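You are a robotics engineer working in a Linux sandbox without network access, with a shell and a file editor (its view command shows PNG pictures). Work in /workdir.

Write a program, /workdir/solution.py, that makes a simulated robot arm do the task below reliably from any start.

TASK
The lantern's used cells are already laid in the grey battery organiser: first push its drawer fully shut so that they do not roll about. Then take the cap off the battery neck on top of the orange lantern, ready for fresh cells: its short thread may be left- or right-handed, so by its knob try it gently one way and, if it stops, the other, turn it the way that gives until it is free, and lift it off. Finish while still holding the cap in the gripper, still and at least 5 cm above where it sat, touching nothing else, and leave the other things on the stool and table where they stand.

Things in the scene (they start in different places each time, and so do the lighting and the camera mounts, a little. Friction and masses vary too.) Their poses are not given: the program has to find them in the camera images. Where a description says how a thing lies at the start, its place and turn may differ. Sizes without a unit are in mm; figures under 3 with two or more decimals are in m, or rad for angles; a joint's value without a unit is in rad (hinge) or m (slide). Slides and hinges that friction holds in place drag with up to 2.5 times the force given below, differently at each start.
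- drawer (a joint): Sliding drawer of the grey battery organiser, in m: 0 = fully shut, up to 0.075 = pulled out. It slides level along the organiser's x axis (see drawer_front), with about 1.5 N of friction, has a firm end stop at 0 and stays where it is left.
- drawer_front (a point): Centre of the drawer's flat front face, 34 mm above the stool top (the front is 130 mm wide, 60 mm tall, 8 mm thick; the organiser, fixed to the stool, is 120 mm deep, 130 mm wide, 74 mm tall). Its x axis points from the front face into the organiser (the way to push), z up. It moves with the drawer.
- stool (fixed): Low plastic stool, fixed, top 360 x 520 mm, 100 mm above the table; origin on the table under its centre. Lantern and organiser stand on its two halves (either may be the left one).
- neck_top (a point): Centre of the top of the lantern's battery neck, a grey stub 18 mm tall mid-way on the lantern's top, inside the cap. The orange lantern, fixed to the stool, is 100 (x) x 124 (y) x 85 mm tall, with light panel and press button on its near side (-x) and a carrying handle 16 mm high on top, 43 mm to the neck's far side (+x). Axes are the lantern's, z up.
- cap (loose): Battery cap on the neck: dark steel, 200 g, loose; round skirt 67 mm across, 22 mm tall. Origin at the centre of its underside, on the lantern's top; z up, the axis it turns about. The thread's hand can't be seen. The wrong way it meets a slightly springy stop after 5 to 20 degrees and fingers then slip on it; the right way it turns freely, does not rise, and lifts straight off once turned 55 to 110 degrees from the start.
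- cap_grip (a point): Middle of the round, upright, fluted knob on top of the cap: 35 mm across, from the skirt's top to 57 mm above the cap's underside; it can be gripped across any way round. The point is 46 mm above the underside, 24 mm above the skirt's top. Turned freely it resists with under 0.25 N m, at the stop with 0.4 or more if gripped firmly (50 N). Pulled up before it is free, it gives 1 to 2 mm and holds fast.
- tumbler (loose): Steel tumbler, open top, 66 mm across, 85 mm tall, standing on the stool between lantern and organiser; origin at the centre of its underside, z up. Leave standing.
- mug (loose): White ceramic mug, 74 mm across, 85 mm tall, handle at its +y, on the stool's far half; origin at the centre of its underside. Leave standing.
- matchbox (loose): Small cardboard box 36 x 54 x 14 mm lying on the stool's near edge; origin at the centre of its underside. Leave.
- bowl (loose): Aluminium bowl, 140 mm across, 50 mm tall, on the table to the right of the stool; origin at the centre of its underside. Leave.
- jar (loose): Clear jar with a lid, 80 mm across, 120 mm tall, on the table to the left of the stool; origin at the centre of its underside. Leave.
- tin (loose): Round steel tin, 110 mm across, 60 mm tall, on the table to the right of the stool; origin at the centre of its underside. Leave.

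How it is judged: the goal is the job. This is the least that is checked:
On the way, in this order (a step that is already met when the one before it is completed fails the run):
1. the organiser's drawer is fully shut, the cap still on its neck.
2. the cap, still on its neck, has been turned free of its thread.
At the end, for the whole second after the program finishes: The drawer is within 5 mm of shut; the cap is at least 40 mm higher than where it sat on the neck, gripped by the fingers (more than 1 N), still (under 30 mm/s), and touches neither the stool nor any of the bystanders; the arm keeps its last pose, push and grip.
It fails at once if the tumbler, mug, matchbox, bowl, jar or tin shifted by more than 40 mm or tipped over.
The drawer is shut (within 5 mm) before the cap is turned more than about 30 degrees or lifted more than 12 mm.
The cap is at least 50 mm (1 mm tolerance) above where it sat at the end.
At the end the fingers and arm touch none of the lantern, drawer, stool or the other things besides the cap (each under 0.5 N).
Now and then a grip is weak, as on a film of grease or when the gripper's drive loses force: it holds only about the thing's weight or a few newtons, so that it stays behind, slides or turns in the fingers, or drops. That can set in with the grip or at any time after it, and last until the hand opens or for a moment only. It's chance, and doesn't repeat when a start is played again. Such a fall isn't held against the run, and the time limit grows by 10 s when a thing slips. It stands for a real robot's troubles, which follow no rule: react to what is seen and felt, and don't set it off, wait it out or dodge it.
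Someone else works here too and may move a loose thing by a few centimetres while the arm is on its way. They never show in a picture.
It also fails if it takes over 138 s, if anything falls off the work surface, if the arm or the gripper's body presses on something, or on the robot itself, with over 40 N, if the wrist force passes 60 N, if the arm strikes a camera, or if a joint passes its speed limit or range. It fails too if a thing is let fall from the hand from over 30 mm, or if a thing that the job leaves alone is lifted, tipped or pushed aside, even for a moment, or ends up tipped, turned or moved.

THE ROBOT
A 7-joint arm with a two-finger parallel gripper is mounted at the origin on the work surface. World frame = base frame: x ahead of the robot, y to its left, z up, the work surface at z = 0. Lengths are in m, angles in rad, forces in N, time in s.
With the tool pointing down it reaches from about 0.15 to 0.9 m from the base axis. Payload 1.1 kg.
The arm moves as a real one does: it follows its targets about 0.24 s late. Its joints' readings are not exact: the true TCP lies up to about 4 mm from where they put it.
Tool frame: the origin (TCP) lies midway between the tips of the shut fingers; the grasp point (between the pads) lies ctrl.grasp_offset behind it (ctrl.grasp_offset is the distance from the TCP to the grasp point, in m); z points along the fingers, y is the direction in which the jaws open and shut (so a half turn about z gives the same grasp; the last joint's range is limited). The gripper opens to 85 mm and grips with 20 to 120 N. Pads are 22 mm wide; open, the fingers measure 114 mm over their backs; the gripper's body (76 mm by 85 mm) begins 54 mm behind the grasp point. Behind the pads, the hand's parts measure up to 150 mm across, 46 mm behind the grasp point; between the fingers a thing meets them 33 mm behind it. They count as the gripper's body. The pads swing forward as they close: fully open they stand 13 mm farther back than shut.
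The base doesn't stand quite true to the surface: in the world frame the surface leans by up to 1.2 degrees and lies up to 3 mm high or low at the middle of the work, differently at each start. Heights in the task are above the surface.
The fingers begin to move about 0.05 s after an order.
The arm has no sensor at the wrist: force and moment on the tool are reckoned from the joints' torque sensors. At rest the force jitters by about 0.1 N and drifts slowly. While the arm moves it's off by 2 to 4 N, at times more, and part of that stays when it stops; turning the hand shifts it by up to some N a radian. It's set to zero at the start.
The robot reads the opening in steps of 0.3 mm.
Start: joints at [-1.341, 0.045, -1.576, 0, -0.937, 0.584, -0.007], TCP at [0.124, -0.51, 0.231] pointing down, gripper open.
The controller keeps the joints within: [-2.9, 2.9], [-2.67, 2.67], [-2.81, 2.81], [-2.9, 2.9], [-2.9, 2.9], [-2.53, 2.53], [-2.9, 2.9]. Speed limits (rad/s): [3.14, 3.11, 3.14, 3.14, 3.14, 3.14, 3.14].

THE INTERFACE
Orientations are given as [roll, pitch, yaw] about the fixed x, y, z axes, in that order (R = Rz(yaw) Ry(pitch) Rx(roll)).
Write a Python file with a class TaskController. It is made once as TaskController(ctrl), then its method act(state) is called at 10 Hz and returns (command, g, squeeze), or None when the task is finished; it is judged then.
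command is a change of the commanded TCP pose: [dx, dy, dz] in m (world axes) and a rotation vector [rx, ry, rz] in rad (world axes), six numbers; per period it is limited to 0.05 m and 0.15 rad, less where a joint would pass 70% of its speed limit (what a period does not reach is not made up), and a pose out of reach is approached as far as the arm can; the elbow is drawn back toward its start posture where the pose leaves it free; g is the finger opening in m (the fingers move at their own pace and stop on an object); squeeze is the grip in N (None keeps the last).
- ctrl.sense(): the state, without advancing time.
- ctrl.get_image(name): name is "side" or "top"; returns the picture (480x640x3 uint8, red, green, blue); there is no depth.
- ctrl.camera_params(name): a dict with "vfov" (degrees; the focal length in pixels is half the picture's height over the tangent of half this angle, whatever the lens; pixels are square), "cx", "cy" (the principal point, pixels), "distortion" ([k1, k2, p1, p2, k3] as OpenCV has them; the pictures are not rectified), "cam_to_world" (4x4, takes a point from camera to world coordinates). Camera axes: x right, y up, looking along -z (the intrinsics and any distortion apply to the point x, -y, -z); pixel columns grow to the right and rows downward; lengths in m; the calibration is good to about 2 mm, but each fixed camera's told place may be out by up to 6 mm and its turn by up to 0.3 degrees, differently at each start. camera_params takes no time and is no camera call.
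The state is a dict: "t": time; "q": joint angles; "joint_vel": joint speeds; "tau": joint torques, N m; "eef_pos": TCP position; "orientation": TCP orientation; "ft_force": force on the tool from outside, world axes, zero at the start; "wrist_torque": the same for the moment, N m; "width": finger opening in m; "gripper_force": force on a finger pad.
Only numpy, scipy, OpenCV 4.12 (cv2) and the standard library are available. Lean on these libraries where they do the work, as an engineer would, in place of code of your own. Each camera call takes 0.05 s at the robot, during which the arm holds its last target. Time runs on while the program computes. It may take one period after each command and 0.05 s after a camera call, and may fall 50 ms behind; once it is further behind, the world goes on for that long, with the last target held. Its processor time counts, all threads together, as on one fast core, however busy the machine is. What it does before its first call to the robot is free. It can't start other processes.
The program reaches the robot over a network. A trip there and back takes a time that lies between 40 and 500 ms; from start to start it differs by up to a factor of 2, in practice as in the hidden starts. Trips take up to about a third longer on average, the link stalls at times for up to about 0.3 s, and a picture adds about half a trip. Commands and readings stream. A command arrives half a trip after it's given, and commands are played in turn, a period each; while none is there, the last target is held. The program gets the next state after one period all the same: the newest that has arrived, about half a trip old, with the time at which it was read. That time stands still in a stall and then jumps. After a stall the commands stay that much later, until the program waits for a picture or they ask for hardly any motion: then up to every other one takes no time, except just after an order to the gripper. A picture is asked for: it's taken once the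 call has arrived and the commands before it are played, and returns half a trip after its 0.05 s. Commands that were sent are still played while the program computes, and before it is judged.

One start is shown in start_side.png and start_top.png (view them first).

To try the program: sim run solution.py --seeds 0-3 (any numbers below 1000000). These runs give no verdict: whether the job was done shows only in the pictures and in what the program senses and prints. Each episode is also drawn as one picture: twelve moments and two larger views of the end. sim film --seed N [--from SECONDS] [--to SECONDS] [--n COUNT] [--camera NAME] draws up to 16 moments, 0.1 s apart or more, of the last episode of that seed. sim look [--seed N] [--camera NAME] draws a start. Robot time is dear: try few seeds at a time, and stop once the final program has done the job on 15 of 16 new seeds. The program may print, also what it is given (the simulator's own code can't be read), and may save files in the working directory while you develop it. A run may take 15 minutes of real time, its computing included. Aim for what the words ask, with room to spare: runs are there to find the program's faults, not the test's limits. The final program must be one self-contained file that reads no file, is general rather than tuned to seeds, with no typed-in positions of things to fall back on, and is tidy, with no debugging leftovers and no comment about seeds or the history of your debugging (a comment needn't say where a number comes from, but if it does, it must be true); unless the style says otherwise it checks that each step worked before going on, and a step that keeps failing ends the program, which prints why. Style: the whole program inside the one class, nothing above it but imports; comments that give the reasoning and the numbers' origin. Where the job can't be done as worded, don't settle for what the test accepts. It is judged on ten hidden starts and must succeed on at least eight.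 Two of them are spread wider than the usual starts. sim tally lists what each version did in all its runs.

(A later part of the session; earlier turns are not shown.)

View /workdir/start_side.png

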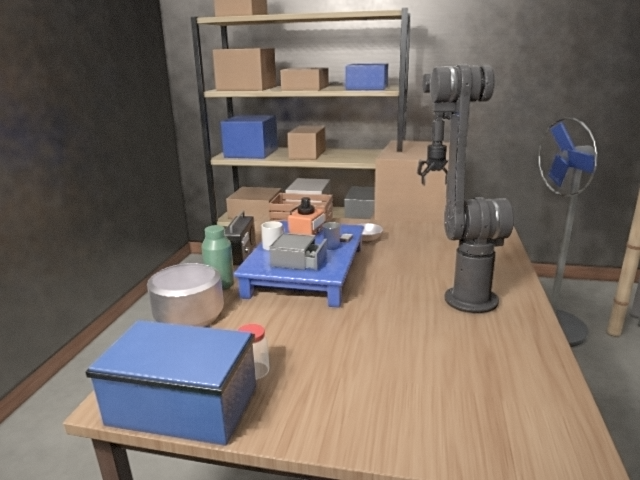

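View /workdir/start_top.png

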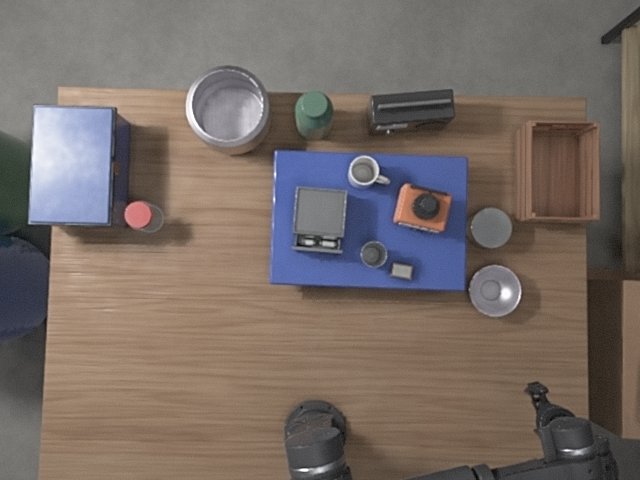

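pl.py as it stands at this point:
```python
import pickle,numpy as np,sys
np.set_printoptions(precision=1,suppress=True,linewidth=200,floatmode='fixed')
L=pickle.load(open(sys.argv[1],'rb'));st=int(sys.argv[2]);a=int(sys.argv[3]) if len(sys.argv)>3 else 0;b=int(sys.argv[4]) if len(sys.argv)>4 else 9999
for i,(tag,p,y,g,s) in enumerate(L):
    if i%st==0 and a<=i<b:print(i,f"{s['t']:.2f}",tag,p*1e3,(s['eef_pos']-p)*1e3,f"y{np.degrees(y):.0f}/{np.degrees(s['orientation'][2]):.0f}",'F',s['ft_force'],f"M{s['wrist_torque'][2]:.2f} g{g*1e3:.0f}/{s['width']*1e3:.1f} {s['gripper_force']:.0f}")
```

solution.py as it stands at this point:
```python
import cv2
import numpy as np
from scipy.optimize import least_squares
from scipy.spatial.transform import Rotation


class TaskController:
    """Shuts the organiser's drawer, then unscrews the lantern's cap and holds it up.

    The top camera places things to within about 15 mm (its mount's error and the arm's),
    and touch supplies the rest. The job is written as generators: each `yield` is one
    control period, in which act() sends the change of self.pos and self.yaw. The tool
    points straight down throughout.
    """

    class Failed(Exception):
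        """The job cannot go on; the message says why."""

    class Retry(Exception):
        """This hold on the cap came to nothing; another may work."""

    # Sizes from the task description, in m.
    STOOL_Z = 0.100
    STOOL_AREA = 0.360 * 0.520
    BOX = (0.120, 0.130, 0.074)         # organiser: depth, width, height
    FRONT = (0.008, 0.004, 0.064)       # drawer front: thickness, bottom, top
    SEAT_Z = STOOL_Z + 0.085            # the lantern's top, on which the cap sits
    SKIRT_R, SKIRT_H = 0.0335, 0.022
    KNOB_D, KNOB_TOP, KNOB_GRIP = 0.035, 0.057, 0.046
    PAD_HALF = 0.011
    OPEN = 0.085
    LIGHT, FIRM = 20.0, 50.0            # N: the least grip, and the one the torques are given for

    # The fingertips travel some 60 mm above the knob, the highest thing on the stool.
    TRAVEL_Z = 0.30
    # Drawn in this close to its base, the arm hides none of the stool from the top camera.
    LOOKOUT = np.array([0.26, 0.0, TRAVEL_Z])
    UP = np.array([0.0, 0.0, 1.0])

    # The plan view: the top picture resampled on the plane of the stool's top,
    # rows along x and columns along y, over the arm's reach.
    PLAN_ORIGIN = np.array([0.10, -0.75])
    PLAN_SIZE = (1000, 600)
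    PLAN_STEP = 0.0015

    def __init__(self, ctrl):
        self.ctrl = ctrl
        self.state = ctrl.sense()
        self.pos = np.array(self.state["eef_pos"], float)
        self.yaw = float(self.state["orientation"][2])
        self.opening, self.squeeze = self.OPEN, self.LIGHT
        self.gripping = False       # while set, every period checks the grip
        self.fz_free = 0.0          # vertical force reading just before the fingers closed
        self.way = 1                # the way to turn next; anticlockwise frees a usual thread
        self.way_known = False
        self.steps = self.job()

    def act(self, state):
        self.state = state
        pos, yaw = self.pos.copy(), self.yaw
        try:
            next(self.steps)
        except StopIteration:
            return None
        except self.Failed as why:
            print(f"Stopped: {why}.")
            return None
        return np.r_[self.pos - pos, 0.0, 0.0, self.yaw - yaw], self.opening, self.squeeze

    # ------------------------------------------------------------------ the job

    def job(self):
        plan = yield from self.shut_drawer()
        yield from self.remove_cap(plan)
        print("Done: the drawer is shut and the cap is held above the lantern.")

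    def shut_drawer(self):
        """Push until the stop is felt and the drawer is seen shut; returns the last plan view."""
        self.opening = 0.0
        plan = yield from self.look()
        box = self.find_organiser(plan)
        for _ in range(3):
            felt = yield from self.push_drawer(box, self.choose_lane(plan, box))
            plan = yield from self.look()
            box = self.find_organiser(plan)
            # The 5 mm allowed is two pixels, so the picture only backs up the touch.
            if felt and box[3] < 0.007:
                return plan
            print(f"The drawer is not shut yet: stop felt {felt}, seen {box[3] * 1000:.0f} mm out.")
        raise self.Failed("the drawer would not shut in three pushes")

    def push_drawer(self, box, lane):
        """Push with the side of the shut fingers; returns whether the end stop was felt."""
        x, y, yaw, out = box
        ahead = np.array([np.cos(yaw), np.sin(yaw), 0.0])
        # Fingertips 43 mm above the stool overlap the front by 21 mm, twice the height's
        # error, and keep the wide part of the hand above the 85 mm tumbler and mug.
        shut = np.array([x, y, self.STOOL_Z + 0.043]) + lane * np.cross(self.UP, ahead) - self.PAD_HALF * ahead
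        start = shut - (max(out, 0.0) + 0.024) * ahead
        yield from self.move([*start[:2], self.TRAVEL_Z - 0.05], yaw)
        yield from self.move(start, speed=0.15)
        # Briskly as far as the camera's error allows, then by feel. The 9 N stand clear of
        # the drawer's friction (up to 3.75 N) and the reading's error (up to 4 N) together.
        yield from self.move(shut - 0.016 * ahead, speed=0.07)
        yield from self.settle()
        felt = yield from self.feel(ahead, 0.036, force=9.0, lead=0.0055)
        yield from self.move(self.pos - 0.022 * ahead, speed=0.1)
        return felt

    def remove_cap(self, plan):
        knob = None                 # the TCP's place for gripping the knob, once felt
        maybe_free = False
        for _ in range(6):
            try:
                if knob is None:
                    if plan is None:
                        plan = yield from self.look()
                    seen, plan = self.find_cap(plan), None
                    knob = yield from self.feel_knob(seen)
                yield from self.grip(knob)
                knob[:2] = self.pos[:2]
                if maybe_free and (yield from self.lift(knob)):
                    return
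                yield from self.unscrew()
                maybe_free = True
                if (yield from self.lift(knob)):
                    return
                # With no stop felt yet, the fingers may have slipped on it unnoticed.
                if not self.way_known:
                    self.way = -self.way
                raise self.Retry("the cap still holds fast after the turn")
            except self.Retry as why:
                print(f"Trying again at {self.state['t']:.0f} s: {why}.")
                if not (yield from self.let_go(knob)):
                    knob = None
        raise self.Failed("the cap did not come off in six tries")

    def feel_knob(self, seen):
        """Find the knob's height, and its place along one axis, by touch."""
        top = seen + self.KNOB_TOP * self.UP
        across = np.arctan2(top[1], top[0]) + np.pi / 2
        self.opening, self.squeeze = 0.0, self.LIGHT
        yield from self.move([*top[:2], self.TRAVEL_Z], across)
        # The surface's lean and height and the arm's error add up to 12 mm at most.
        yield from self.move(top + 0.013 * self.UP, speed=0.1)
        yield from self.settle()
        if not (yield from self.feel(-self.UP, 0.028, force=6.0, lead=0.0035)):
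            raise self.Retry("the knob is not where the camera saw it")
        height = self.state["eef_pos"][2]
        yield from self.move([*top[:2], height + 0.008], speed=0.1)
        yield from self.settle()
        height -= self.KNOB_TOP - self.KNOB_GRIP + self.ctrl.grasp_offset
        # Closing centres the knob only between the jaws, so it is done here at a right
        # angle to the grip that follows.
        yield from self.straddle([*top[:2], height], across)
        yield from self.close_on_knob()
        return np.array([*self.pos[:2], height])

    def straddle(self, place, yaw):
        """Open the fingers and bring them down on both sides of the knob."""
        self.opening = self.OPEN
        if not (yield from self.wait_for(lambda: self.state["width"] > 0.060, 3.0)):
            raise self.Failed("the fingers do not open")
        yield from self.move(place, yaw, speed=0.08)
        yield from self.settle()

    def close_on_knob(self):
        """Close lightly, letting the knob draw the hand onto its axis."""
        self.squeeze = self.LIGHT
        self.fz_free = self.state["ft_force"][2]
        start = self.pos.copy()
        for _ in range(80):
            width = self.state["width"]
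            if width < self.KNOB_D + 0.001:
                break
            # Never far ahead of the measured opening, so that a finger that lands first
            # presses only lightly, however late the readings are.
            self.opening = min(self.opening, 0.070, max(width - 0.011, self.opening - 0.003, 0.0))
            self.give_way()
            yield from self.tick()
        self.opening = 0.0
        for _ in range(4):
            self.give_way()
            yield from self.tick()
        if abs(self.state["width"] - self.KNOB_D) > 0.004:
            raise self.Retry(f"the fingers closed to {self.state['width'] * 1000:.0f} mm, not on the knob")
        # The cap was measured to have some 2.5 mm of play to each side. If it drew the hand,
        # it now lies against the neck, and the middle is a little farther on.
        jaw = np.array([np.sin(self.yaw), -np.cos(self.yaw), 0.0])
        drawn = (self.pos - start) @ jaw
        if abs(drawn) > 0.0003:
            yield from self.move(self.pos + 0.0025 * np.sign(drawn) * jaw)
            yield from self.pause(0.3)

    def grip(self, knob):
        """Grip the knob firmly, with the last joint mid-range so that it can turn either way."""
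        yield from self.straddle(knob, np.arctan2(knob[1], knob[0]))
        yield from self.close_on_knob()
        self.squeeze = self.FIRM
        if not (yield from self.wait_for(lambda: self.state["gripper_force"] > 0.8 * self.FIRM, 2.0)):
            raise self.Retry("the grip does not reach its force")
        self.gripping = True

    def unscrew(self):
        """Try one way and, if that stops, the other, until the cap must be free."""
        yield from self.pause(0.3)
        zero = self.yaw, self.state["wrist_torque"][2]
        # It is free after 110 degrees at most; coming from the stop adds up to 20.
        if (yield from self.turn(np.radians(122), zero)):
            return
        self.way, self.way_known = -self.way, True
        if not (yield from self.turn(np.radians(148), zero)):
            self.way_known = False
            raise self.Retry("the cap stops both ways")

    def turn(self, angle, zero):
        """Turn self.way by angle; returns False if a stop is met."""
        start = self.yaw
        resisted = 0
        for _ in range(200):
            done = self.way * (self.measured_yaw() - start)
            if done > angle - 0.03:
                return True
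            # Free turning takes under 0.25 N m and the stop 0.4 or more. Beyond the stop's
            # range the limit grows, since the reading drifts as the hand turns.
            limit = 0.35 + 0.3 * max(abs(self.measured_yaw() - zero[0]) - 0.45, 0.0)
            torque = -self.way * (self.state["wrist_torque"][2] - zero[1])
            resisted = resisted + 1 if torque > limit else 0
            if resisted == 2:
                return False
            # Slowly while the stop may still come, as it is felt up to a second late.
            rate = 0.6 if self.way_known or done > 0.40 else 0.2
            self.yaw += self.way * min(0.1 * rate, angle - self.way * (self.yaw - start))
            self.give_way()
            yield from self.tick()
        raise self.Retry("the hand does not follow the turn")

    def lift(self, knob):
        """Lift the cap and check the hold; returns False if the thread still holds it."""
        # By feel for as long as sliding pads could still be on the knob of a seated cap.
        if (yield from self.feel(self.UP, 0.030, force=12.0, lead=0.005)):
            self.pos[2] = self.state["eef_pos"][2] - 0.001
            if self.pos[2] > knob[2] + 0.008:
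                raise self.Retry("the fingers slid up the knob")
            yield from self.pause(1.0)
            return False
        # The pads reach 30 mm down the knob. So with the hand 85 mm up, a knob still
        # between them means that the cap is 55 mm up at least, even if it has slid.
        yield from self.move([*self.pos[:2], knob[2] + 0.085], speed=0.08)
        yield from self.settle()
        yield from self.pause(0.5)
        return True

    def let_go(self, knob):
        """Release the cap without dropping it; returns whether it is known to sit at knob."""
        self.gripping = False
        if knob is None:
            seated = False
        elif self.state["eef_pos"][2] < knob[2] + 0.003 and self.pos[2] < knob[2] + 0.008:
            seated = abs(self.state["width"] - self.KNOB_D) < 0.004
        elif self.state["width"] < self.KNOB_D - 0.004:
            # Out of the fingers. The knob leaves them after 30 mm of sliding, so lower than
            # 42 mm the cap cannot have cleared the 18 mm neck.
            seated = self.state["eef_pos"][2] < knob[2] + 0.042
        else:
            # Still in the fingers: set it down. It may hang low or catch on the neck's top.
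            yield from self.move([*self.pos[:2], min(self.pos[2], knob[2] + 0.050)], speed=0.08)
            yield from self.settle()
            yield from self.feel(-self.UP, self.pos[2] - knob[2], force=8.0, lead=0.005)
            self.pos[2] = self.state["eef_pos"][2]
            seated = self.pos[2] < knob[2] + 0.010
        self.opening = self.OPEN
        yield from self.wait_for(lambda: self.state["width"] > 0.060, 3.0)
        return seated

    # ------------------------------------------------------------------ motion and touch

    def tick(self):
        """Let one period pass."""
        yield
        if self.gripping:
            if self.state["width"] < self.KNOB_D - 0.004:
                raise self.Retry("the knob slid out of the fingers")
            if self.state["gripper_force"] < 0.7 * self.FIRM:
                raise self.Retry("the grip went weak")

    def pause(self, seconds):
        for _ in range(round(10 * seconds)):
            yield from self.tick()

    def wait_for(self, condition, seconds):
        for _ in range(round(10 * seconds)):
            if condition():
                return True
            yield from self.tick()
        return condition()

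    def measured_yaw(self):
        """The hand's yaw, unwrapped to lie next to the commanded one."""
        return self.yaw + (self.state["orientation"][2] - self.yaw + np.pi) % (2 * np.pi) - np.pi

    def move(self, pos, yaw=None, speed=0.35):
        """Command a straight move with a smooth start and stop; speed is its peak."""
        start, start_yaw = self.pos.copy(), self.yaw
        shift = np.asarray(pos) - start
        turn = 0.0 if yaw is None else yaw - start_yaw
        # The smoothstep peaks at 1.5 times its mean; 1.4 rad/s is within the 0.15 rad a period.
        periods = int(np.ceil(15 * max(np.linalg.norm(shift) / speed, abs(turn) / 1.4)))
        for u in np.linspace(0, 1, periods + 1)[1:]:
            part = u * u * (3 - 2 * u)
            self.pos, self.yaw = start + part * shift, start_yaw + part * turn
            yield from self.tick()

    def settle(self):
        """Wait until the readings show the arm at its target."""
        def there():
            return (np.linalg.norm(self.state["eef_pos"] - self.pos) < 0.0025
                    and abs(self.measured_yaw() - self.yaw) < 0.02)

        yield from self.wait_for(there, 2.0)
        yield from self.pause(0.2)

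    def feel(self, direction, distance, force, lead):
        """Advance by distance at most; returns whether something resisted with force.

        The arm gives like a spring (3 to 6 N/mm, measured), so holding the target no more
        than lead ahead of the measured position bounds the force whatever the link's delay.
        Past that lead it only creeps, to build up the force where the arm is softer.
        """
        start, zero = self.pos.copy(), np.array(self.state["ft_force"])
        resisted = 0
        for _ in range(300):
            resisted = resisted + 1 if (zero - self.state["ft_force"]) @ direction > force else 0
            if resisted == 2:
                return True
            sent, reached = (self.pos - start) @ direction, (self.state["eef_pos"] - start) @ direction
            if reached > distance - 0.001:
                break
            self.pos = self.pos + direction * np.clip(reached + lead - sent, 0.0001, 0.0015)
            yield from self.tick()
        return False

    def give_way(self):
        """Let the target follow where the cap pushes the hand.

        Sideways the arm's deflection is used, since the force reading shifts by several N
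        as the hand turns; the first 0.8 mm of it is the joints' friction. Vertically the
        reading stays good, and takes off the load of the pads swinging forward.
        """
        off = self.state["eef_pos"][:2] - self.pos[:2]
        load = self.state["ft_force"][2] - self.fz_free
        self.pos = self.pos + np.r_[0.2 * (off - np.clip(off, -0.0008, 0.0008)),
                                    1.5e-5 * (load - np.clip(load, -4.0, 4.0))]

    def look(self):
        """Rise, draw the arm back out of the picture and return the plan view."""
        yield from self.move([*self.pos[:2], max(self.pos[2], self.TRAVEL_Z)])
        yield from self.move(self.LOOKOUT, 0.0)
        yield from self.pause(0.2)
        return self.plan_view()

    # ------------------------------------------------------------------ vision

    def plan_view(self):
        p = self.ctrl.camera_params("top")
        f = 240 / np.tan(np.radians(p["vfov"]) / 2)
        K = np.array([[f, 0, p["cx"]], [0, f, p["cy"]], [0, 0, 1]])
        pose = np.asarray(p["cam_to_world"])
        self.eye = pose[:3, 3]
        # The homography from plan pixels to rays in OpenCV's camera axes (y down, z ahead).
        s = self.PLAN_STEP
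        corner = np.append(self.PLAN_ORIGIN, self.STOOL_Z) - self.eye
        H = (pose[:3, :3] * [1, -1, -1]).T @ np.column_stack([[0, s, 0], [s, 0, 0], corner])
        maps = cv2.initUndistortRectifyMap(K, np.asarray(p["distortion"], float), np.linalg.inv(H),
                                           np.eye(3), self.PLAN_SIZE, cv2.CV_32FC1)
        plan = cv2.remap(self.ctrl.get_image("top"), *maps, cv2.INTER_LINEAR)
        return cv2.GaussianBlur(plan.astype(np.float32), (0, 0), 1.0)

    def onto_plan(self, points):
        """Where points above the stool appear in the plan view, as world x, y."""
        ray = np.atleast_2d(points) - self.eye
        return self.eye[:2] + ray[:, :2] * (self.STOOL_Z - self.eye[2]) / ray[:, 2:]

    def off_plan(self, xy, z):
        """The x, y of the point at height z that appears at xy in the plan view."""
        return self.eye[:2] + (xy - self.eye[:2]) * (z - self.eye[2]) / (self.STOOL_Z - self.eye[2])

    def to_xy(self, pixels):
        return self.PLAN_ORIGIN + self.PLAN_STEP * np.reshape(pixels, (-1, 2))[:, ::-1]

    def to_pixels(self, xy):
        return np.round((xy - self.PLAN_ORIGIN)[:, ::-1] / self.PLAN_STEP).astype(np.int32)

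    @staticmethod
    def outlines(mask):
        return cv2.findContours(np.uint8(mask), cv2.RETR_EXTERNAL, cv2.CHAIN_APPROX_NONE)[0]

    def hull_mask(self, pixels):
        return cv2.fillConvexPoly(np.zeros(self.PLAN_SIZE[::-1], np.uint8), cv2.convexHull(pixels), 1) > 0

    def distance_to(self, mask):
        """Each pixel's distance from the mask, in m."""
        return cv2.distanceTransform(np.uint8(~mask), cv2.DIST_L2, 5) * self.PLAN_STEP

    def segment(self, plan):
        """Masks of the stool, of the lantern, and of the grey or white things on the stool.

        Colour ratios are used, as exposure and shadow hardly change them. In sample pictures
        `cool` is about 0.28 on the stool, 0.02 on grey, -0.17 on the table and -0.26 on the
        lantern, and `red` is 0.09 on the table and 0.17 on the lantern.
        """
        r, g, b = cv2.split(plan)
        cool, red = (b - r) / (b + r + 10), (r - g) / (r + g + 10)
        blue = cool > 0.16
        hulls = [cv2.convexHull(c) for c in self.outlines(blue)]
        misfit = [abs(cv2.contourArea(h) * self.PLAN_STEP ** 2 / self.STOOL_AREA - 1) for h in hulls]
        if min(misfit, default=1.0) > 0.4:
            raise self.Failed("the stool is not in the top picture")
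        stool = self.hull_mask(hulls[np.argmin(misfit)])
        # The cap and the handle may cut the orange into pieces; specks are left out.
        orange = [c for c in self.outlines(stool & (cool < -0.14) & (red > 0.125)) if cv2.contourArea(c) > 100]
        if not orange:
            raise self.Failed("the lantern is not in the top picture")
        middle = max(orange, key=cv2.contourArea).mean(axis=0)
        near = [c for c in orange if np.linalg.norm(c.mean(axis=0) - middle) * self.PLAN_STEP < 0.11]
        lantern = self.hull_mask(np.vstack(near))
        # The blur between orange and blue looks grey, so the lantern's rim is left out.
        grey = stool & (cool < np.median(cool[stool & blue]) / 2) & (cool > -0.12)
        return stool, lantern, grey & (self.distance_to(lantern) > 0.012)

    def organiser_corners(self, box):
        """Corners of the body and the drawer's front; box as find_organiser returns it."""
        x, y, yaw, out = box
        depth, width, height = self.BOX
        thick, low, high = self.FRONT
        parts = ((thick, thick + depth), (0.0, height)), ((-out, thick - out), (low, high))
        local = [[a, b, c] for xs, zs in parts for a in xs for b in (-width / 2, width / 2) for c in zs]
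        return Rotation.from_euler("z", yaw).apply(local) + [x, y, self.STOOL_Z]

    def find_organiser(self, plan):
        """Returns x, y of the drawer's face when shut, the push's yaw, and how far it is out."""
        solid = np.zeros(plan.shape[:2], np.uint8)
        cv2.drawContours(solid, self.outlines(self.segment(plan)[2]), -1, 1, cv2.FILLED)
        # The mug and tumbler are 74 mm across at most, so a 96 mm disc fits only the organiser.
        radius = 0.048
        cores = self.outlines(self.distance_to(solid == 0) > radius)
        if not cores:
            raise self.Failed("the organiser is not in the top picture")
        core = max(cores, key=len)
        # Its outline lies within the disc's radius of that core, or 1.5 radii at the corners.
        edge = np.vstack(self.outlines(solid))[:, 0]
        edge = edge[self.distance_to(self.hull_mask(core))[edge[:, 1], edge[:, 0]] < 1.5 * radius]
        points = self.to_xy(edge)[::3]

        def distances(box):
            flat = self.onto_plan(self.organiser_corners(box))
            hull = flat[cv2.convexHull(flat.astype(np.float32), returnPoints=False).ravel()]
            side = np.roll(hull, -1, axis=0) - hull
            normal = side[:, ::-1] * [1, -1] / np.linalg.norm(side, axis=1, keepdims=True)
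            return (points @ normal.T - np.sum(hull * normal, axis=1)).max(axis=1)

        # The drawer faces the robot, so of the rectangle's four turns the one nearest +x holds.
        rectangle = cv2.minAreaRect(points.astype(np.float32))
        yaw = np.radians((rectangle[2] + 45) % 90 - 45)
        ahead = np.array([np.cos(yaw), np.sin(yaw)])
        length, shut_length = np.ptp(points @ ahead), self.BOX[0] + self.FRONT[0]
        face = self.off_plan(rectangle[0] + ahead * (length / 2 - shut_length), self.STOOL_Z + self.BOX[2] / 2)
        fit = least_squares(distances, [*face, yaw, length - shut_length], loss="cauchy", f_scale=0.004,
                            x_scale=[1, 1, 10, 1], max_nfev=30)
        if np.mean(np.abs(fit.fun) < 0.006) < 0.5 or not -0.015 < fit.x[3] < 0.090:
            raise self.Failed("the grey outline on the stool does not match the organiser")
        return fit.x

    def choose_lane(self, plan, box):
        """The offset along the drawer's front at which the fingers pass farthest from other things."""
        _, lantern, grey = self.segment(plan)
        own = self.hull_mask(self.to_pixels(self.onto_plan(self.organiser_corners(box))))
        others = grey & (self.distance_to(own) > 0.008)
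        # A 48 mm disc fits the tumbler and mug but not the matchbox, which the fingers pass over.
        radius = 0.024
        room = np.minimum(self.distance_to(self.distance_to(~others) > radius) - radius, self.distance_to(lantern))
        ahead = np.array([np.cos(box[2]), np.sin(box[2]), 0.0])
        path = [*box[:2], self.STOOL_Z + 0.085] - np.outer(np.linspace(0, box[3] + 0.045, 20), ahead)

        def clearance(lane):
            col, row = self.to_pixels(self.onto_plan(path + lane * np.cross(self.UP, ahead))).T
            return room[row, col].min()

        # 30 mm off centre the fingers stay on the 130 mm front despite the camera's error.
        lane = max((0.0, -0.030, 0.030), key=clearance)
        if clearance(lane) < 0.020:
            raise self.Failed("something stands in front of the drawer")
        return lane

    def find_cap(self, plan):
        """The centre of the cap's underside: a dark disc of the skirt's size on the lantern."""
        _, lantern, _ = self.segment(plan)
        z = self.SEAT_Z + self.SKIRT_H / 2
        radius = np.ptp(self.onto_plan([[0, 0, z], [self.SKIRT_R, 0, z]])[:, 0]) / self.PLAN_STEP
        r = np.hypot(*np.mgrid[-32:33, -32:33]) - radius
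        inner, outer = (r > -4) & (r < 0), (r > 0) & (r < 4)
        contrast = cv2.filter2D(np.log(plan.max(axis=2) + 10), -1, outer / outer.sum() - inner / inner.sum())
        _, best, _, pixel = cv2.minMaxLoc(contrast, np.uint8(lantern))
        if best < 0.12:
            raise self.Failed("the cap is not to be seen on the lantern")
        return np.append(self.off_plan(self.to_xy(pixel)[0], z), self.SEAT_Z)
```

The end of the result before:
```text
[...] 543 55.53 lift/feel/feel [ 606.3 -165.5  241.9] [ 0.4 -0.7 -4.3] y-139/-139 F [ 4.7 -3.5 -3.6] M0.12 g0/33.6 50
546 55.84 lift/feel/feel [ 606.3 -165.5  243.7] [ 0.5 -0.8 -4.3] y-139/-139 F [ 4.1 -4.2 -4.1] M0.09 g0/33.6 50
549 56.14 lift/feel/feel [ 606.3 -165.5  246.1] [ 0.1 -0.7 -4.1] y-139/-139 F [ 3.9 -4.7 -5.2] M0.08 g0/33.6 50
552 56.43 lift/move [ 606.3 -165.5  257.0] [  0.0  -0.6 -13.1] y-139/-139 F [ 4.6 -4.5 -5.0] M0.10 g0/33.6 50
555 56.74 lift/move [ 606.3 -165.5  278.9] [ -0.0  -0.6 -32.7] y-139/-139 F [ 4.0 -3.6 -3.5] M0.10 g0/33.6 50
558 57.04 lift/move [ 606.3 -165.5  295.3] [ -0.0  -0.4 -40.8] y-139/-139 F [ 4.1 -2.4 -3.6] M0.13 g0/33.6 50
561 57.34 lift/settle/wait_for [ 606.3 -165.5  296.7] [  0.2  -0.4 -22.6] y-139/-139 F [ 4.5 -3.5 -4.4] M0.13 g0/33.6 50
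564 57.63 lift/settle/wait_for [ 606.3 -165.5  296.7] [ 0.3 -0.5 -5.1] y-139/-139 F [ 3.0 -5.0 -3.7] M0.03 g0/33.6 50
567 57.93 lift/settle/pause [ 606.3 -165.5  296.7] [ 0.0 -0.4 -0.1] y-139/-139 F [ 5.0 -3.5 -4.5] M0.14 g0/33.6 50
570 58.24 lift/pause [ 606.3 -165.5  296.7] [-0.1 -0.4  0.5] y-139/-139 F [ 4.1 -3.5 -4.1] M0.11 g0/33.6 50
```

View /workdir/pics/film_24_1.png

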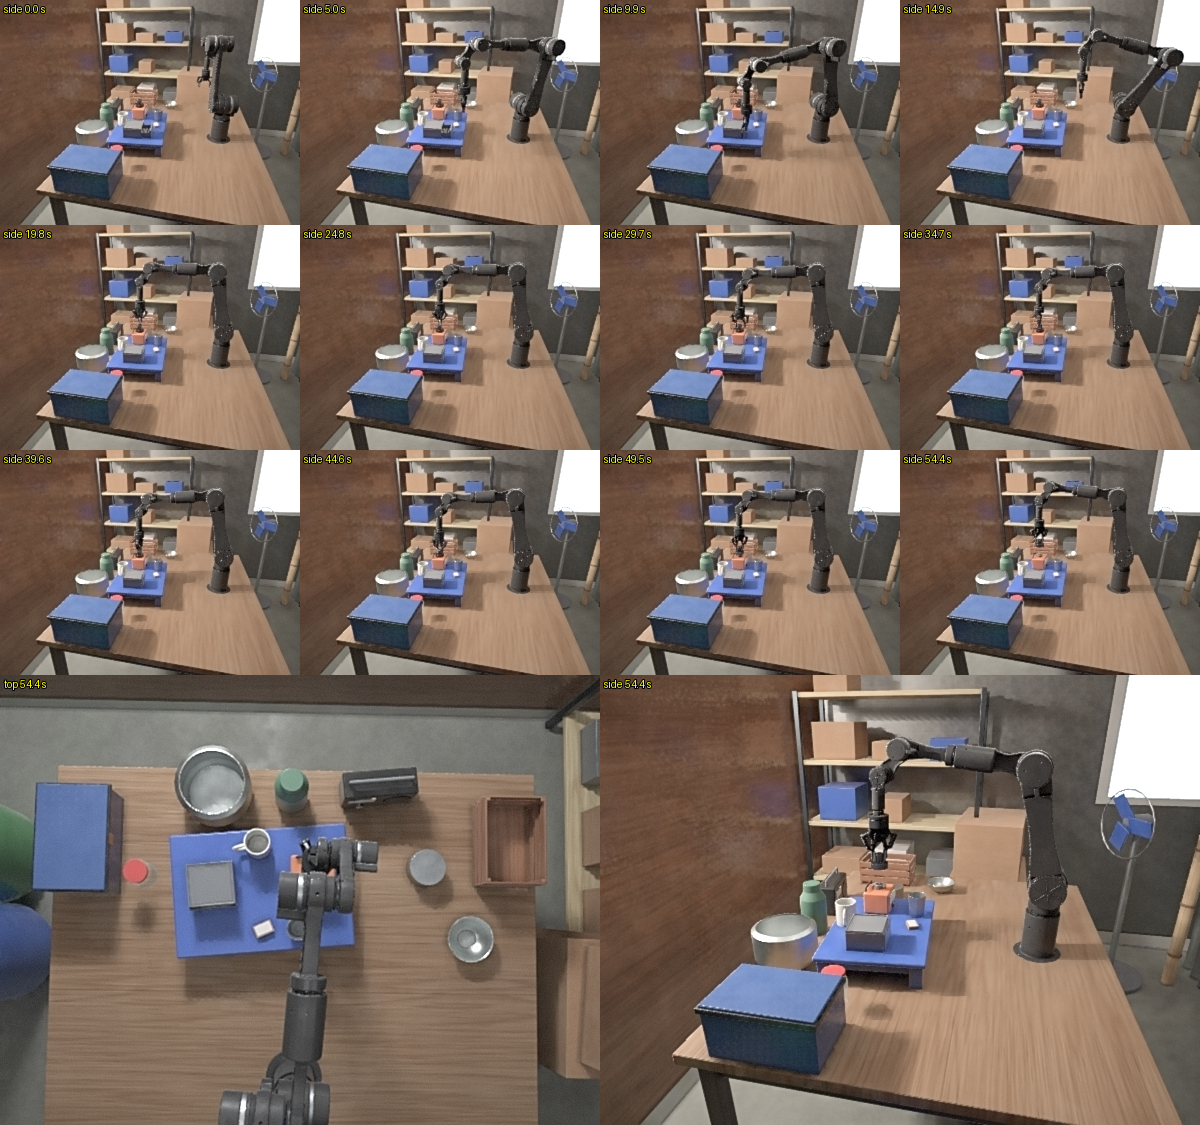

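```bash
cd /workdir; python3 - <<'E'
s=open('solution.py').read()
a=s.index("        # The cap was measured to have some 2.5 mm")
b=s.index("    def grip(self, knob)")
s=s[:a]+'''        # The cap was measured to have some 2.5 mm of play to each side of its neck. Push it
        # to both ends and leave it midway, so that it turns and lifts without rubbing.
        jaw = np.array([np.sin(self.yaw), -np.cos(self.yaw), 0.0])
        here, ends = np.array([*self.state["eef_pos"][:2], self.pos[2]]), []
        for side in (jaw, -jaw):
            yield from self.move(here + 0.0065 * side, speed=0.07)
            yield from self.pause(self.DELAY)
            ends.append((self.state["eef_pos"] - here) @ jaw)
        yield from self.move(here + np.mean(ends) * jaw, speed=0.07)
        yield from self.pause(0.5)

'''+s[b:]
s=s.replace("        start = self.pos.copy()\n        for _ in range(80)","        for _ in range(80)")
s=s.replace("""are given for

""","""are given for
    DELAY = 1.0                         # s: the arm's lag and the slowest trip, with some to spare

""")
s=s.replace("yield from self.pause(1.0)","yield from self.pause(self.DELAY)")
s=s.replace("""            # Free turning takes under 0.25 N m and the stop 0.4 or more. Beyond the stop's
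            # range the limit grows, since the reading drifts as the hand turns.
            limit = 0.35 + 0.3 * max(abs(self.measured_yaw() - zero[0]) - 0.45, 0.0)
""","""            # Free turning takes under 0.25 N m and the stop 0.4 or more. More is allowed once
            # the stop is known to lie the other way, and beyond its range, since the reading
            # drifts as the hand turns.
            limit = (0.55 if self.way_known else 0.35) + 0.3 * max(abs(self.measured_yaw() - zero[0]) - 0.45, 0.0)
""")
open('solution.py','w').write(s)
E
cat > drop.txt <<'E'

_C=TaskController
class TaskController(_C):
    n=0
    def act(s,st):
        r=super().act(st)
        if r is not None and (s.n or (s.gripping and s.pos[2]>0.29)) and s.n<6:
            s.n+=1
            if s.n>=4: return r[0],0.0355,r[2]
        if r is not None and s.n==6:
            s.n+=1; return r[0],0.0355,r[2]
        return r
E
cat solution.py wrap.txt drop.txt > dbg_drop.py; sim run dbg_drop.py --seeds 0,2,5
```

```text
seed 0: ran (118.11 s)
  peaks (forces smoothed over 0.04 s; joint_speed as a share of its limit): {'wrist_N': 22.97, 'joint_speed': 0.41}
  printed:
    box [ 0.5787  0.1308 -0.311   0.0539]
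    lane 0.03
    feel [ 1.  -0.3  0. ] True t 8.0-11.0 [0.5764 0.1626 0.1437]
    box [ 0.5782  0.1293 -0.2951 -0.0026]
    cap [ 0.604  -0.1704  0.185 ]
    feel [-0. -0. -1.] True t 17.9-22.7 [ 0.6041 -0.171   0.2414]
    close t 26.8-33.5 [ 1.7 -0.8  0.2]
    close t 37.0-43.6 [2.  2.6 0.2]
    turn 1 False 14 deg torque max 0.61, first30 0.61 t 46.5 [ 0.  -0.1  0.5]
    turn -1 True -147 deg torque max 0.23, first30 0.23 t 51.7 [-0.4  0.   2.4]
    feel [0. 0. 1.] False t 51.7-67.2 [ 0.6072 -0.1694  0.2447]
    Trying again at 69 s: the grip went weak.
    feel [-0. -0. -1.] True t 70.4-75.0 [ 0.6075 -0.1691  0.2414]
    cap [ 0.6026 -0.1676  0.185 ]
    feel [-0. -0. -1.] True t 83.5-88.2 [ 0.6027 -0.1681  0.2414]
    close t 92.1-98.9 [ 3.3 -1.4  0.4]
    close t 102.2-108.8 [1.3 1.7 0.5]
    feel [0. 0. 1.] False t 109.2-113.9 [ 0.6072 -0.1677  0.2416]
    Done: the drawer is shut and the cap is held above the lantern.
    86cd5d w 33.6 f 49.9
seed 2: ran (129.22 s)
  peaks (forces smoothed over 0.04 s; joint_speed as a share of its limit): {'wrist_N': 26.75, 'joint_speed': 0.42}
  printed:
    box [ 0.5527  0.1279 -0.225   0.0287]
    lane 0.03
    feel [ 1.  -0.2  0. ] True t 7.0-9.3 [0.5464 0.1596 0.1437]
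    box [ 0.5526  0.1275 -0.2187 -0.0029]
    cap [ 0.5822 -0.1696  0.185 ]
    feel [-0. -0. -1.] True t 15.6-20.2 [ 0.5822 -0.1702  0.2379]
    close t 23.7-29.4 [-0.1 -0.3  0.1]
    close t 32.5-38.3 [0.8 1.2 0. ]
    turn 1 False 20 deg torque max 0.68, first30 0.68 t 41.3 [ 0.  -0.5  0. ]
    turn -1 True -146 deg torque max 0.36, first30 0.26 t 46.2 [-0.2 -1.4  1.6]
    feel [0. 0. 1.] False t 46.2-50.5 [ 0.5826 -0.1712  0.2393]
    Trying again at 52 s: the grip went weak.
    feel [-0. -0. -1.] True t 53.5-59.8 [ 0.5831 -0.1712  0.2213]
    cap [ 0.5921 -0.1866  0.185 ]
    feel [-0. -0. -1.] False t 67.5-73.9 [ 0.5921 -0.1871  0.2277]
    Trying again at 74 s: the knob is not where the camera saw it.
    cap [ 0.5921 -0.1866  0.185 ]
    feel [-0. -0. -1.] False t 80.7-87.1 [ 0.5921 -0.1869  0.2277]
    Trying again at 87 s: the knob is not where the camera saw it.
    cap [ 0.5921 -0.1866  0.185 ]
    feel [-0. -0. -1.] False t 93.9-100.5 [ 0.5921 -0.1869  0.2277]
    Trying again at 100 s: the knob is not where the camera saw it.
    cap [ 0.5921 -0.1866  0.185 ]
    feel [-0. -0. -1.] False t 107.2-113.7 [ 0.5921 -0.1871  0.2278]
    Trying again at 114 s: the knob is not where the camera saw it.
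    cap [ 0.5921 -0.1866  0.185 ]
    feel [-0. -0. -1.] False t 120.4-126.8 [ 0.5921 -0.187   0.2278]
    Trying again at 127 s: the knob is not where the camera saw it.
    Stopped: the cap did not come off in six tries.
    f6367a w 67.8 f 0.0
seed 5: stopped at 138.01 s: out of time (138.01 s)
  peaks (forces smoothed over 0.04 s; joint_speed as a share of its limit): {'wrist_N': 23.22, 'joint_speed': 0.41}
  printed:
    box [ 0.5303 -0.0791 -0.16    0.0568]
    lane -0.03
    feel [ 1.  -0.2  0. ] True t 7.4-11.1 [ 0.518  -0.108   0.1437]
    box [ 0.5303 -0.0789 -0.1631 -0.0028]
    cap [0.6114 0.1766 0.185 ]
    feel [-0. -0. -1.] True t 17.9-21.7 [0.6114 0.1764 0.2427]
    close t 25.6-31.7 [ 1.1 -0.3  0.1]
    close t 35.0-41.0 [-0.5  1.8  0. ]
    turn 1 True 121 deg torque max 0.00, first30 0.00 t 47.7 [0.  0.  0.6]
    feel [0. 0. 1.] False t 47.7-51.9 [0.612  0.1777 0.2432]
    Trying again at 53 s: the grip went weak.
    feel [-0. -0. -1.] True t 54.8-57.5 [0.6129 0.1781 0.2529]
    cap [0.6029 0.1738 0.185 ]
    feel [-0. -0. -1.] False t 65.7-73.1 [0.603  0.1733 0.2279]
    Trying again at 73 s: the knob is not where the camera saw it.
    cap [0.6255 0.1766 0.185 ]
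    feel [-0. -0. -1.] False t 80.9-88.9 [0.6256 0.1761 0.2278]
    Trying again at 89 s: the knob is not where the camera saw it.
    cap [0.6142 0.195  0.185 ]
    feel [-0. -0. -1.] True t 96.9-97.7 [0.6147 0.1947 0.2551]
    close t 101.6-107.7 [-0.8 -0.8  0. ]
    close t 111.0-122.6 [ 0.8 -2.2  0. ]
    feel [0. 0. 1.] True t 123.0-125.6 [0.6143 0.1916 0.2435]
    Trying again at 126 s: the fingers slid up the knob.
    feel [-0. -0. -1.] True t 125.8-129.6 [0.6146 0.1918 0.227 ]
    close t 130.6-136.7 [ 1.5 -4.2  0.2]
seed 0 drawn, picture: /workdir/pics/film_27_0.png
seed 2 drawn, picture: /workdir/pics/film_27_2.png
seed 5 drawn, picture: /workdir/pics/film_27_5.png
3 run
```

```bash
cd /workdir; cat > vp.py <<'E'
import pickle,cv2,numpy as np,sys
R=[]
for h in sys.argv[1:]:
    P,e=pickle.load(open(f'data/pics_{h}.pkl','rb'))
    c=np.argwhere((P[0][...,0]>1.5*P[0][...,2])&(P[0][...,0]>170)&(P[0][...,0]>1.4*P[0][...,1]));c=c[abs(c[:,1]-500)<260];c=np.median(c,0).astype(int)
    R.append(np.hstack([cv2.resize(p[c[0]-100:c[0]+100,c[1]-100:c[1]+100][::-1,::-1],None,fx=2,fy=2) for p in (P[1],P[-1])]))
cv2.imwrite('T.png',np.vstack(R)[...,::-1])
E
python3 vp.py 86cd5d f6367a; python3 pl.py data/log_86cd5d.pkl 4 490 680 | cut -c1-170; sim film --seed 5 --from 51.5 --to 66 --n 16
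```

View /workdir/T.png

View /workdir/pics/film_27_2.png

View /workdir/pics/film_27_5.png

```text
492 50.44 unscrew/turn/turn [ 607.3 -169.2  214.6] [-0.7  1.1 -1.4] y-127/-101 F [-0.9  7.8  6.0] M0.07 g0/33.6 50
496 50.73 unscrew/turn/turn [ 607.3 -169.0  214.8] [-0.6  1.0 -1.5] y-141/-111 F [1.6 6.5 4.6] M0.07 g0/33.6 50
500 51.24 unscrew/turn/turn [ 607.3 -168.9  214.8] [-0.5  0.9 -1.6] y-141/-128 F [5.0 5.6 4.0] M0.16 g0/33.6 50
504 51.63 unscrew/turn/turn [ 607.3 -168.8  214.8] [-0.5  0.8 -1.6] y-141/-139 F [6.9 2.1 3.5] M0.18 g0/33.6 50
508 52.03 lift/feel/feel [ 607.3 -168.8  218.2] [-0.5  0.8 -5.0] y-141/-141 F [6.0 0.4 1.9] M0.11 g0/33.6 50
512 52.43 lift/feel/feel [ 607.3 -168.8  218.6] [-0.4  0.8 -5.3] y-141/-141 F [ 5.8  0.7 -3.6] M0.08 g0/33.6 50
516 52.84 lift/feel/feel [ 607.3 -168.8  219.2] [ 0.2  0.6 -4.8] y-141/-141 F [ 7.8  0.8 -7.0] M0.14 g0/33.6 50
520 53.23 lift/feel/feel [ 607.3 -168.8  219.7] [ 0.2  0.6 -5.0] y-141/-141 F [ 8.1  1.3 -6.2] M0.15 g0/33.6 50
524 53.64 lift/feel/feel [ 607.3 -168.8  220.1] [ 0.2  0.6 -4.9] y-141/-141 F [ 7.5  1.6 -6.3] M0.14 g0/33.6 50
528 54.04 lift/feel/feel [ 607.3 -168.8  220.5] [ 0.2  0.6 -5.0] y-141/-141 F [ 7.0  1.0 -5.8] M0.10 g0/33.6 50
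532 54.43 lift/feel/feel [ 607.3 -168.8  220.9] [ 0.3  0.6 -5.1] y-141/-141 F [ 7.2  1.8 -4.8] M0.11 g0/33.6 50
536 54.83 lift/feel/feel [ 607.3 -168.8  221.3] [ 0.3  0.6 -5.3] y-141/-141 F [ 6.9  1.8 -5.1] M0.10 g0/33.6 50
540 55.24 lift/feel/feel [ 607.3 -168.8  221.7] [ 0.3  0.6 -5.4] y-141/-141 F [ 6.4  2.2 -5.6] M0.10 g0/33.6 50
544 55.63 lift/feel/feel [ 607.3 -168.8  222.1] [ 0.3  0.6 -5.5] y-141/-141 F [ 6.9  2.2 -5.5] M0.11 g0/33.6 50
548 56.04 lift/feel/feel [ 607.3 -168.8  222.5] [ 0.3  0.6 -5.6] y-141/-141 F [ 6.7  1.8 -5.7] M0.09 g0/33.6 50
552 56.43 lift/feel/feel [ 607.3 -168.8  222.9] [ 0.3  0.6 -5.7] y-141/-141 F [ 6.6  1.4 -6.1] M0.09 g0/33.6 50
556 56.83 lift/feel/feel [ 607.3 -168.8  223.3] [ 0.4  0.6 -5.8] y-141/-141 F [ 6.3  1.4 -5.3] M0.07 g0/33.6 50
560 57.24 lift/feel/feel [ 607.3 -168.8  223.7] [ 0.4  0.6 -5.9] y-141/-141 F [ 6.1  1.4 -4.8] M0.08 g0/33.6 50
564 57.63 lift/feel/feel [ 607.3 -168.8  224.1] [ 0.5  0.5 -5.9] y-141/-141 F [ 6.1  0.9 -4.5] M0.07 g0/33.6 50
568 58.04 lift/feel/feel [ 607.3 -168.8  224.5] [ 0.5  0.5 -6.1] y-141/-141 F [ 6.8  1.3 -5.0] M0.08 g0/33.6 50
572 58.42 lift/feel/feel [ 607.3 -168.8  224.9] [ 0.6  0.5 -6.2] y-141/-141 F [ 6.3  1.1 -4.6] M0.07 g0/33.6 50
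576 58.83 lift/feel/feel [ 607.3 -168.8  225.3] [ 0.6  0.5 -6.3] y-141/-141 F [ 6.6  1.9 -5.1] M0.10 g0/33.6 50
580 59.23 lift/feel/feel [ 607.3 -168.8  225.7] [ 0.6  0.5 -6.4] y-141/-141 F [ 6.6  1.4 -5.1] M0.10 g0/33.6 50
584 59.64 lift/feel/feel [ 607.3 -168.8  226.1] [ 0.7  0.5 -6.5] y-141/-141 F [ 7.0  1.6 -5.1] M0.11 g0/33.6 50
588 60.02 lift/feel/feel [ 607.3 -168.8  226.5] [ 0.7  0.5 -6.6] y-141/-141 F [ 7.7  1.2 -5.7] M0.13 g0/33.6 50
592 60.44 lift/feel/feel [ 607.3 -168.8  226.9] [ 0.7  0.5 -6.7] y-141/-141 F [ 7.3  1.5 -5.9] M0.12 g0/33.6 50
596 60.83 lift/feel/feel [ 607.3 -168.8  227.3] [ 0.7  0.5 -6.8] y-141/-141 F [ 7.6  0.5 -5.7] M0.12 g0/33.6 50
600 61.23 lift/feel/feel [ 607.3 -168.8  227.7] [ 0.7  0.5 -6.9] y-141/-141 F [ 8.2 -0.2 -5.6] M0.14 g0/33.6 50
604 61.64 lift/feel/feel [ 607.3 -168.8  228.1] [ 0.7  0.5 -6.8] y-141/-141 F [ 7.6  1.0 -5.7] M0.13 g0/33.6 50
608 62.04 lift/feel/feel [ 607.3 -168.8  228.5] [ 0.7  0.5 -6.7] y-141/-141 F [ 8.1  1.5 -5.7] M0.16 g0/33.6 50
612 62.44 lift/feel/feel [ 607.3 -168.8  228.9] [ 0.7  0.4 -6.7] y-141/-141 F [ 6.9  1.0 -5.4] M0.11 g0/33.6 50
616 62.83 lift/feel/feel [ 607.3 -168.8  229.3] [ 0.7  0.4 -6.7] y-141/-141 F [ 6.7  0.9 -5.8] M0.09 g0/33.6 50
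620 63.24 lift/feel/feel [ 607.3 -168.8  229.7] [ 0.7  0.4 -6.7] y-141/-141 F [ 6.6  0.9 -5.0] M0.08 g0/33.6 50
624 63.64 lift/feel/feel [ 607.3 -168.8  230.1] [ 0.7  0.4 -6.7] y-141/-141 F [ 6.4  0.2 -5.0] M0.07 g0/33.6 50
628 64.04 lift/feel/feel [ 607.3 -168.8  230.5] [ 0.7  0.4 -6.7] y-141/-141 F [ 6.9  0.1 -5.0] M0.08 g0/33.6 50
632 64.43 lift/feel/feel [ 607.3 -168.8  230.9] [ 0.7  0.4 -6.7] y-141/-141 F [ 6.5 -0.8 -3.6] M0.07 g0/33.6 50
636 64.83 lift/feel/feel [ 607.3 -168.8  231.5] [-0.4 -0.6 -3.3] y-141/-141 F [ 4.4 -3.7 -3.7] M0.12 g0/33.6 50
640 65.22 lift/feel/feel [ 607.3 -168.8  236.3] [-0.1 -0.8 -4.8] y-141/-141 F [ 4.1 -4.5 -4.6] M0.10 g0/33.6 50
644 65.57 lift/feel/feel [ 607.3 -168.8  237.7] [-0.1 -0.6 -4.5] y-141/-141 F [ 4.3 -3.8 -4.3] M0.12 g0/33.6 50
648 66.02 lift/feel/feel [ 607.3 -168.8  241.3] [ 0.0 -0.6 -4.3] y-141/-141 F [ 5.1 -5.7 -4.1] M0.13 g0/33.6 50
652 66.44 lift/feel/feel [ 607.3 -168.8  243.0] [-0.0 -0.6 -4.2] y-141/-141 F [ 5.4 -4.5 -3.2] M0.16 g0/33.6 50
656 66.83 lift/feel/feel [ 607.3 -168.8  247.0] [ 0.0 -0.6 -4.5] y-141/-141 F [ 5.1 -4.8 -4.8] M0.14 g0/33.6 50
660 67.23 lift/feel/feel [ 607.3 -168.8  248.8] [-0.0 -0.6 -4.1] y-141/-141 F [ 6.2 -4.7 -3.0] M0.19 g0/33.6 50
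664 67.64 lift/move [ 607.3 -168.8  268.8] [  0.1  -0.4 -20.7] y-141/-141 F [ 4.3 -4.4 -3.6] M0.11 g0/33.6 50
668 68.04 lift/move [ 607.3 -168.8  295.1] [ -0.1  -0.3 -41.9] y-141/-141 F [ 3.3 -3.4 -3.8] M0.08 g0/33.6 50
672 68.44 lift/settle/wait_for [ 607.3 -168.8  296.7] [  0.3  -0.5 -18.0] y-141/-141 F [ 5.1 -4.1 -3.7] M0.15 g0/33.6 50
676 68.83 let_go/move [ 607.3 -168.8  294.8] [ 0.5 -0.5  1.8] y-141/-141 F [ 3.1 -2.8 -1.7] M0.08 g0/35.5 0
picture: /workdir/pics/part_0_5.png
```

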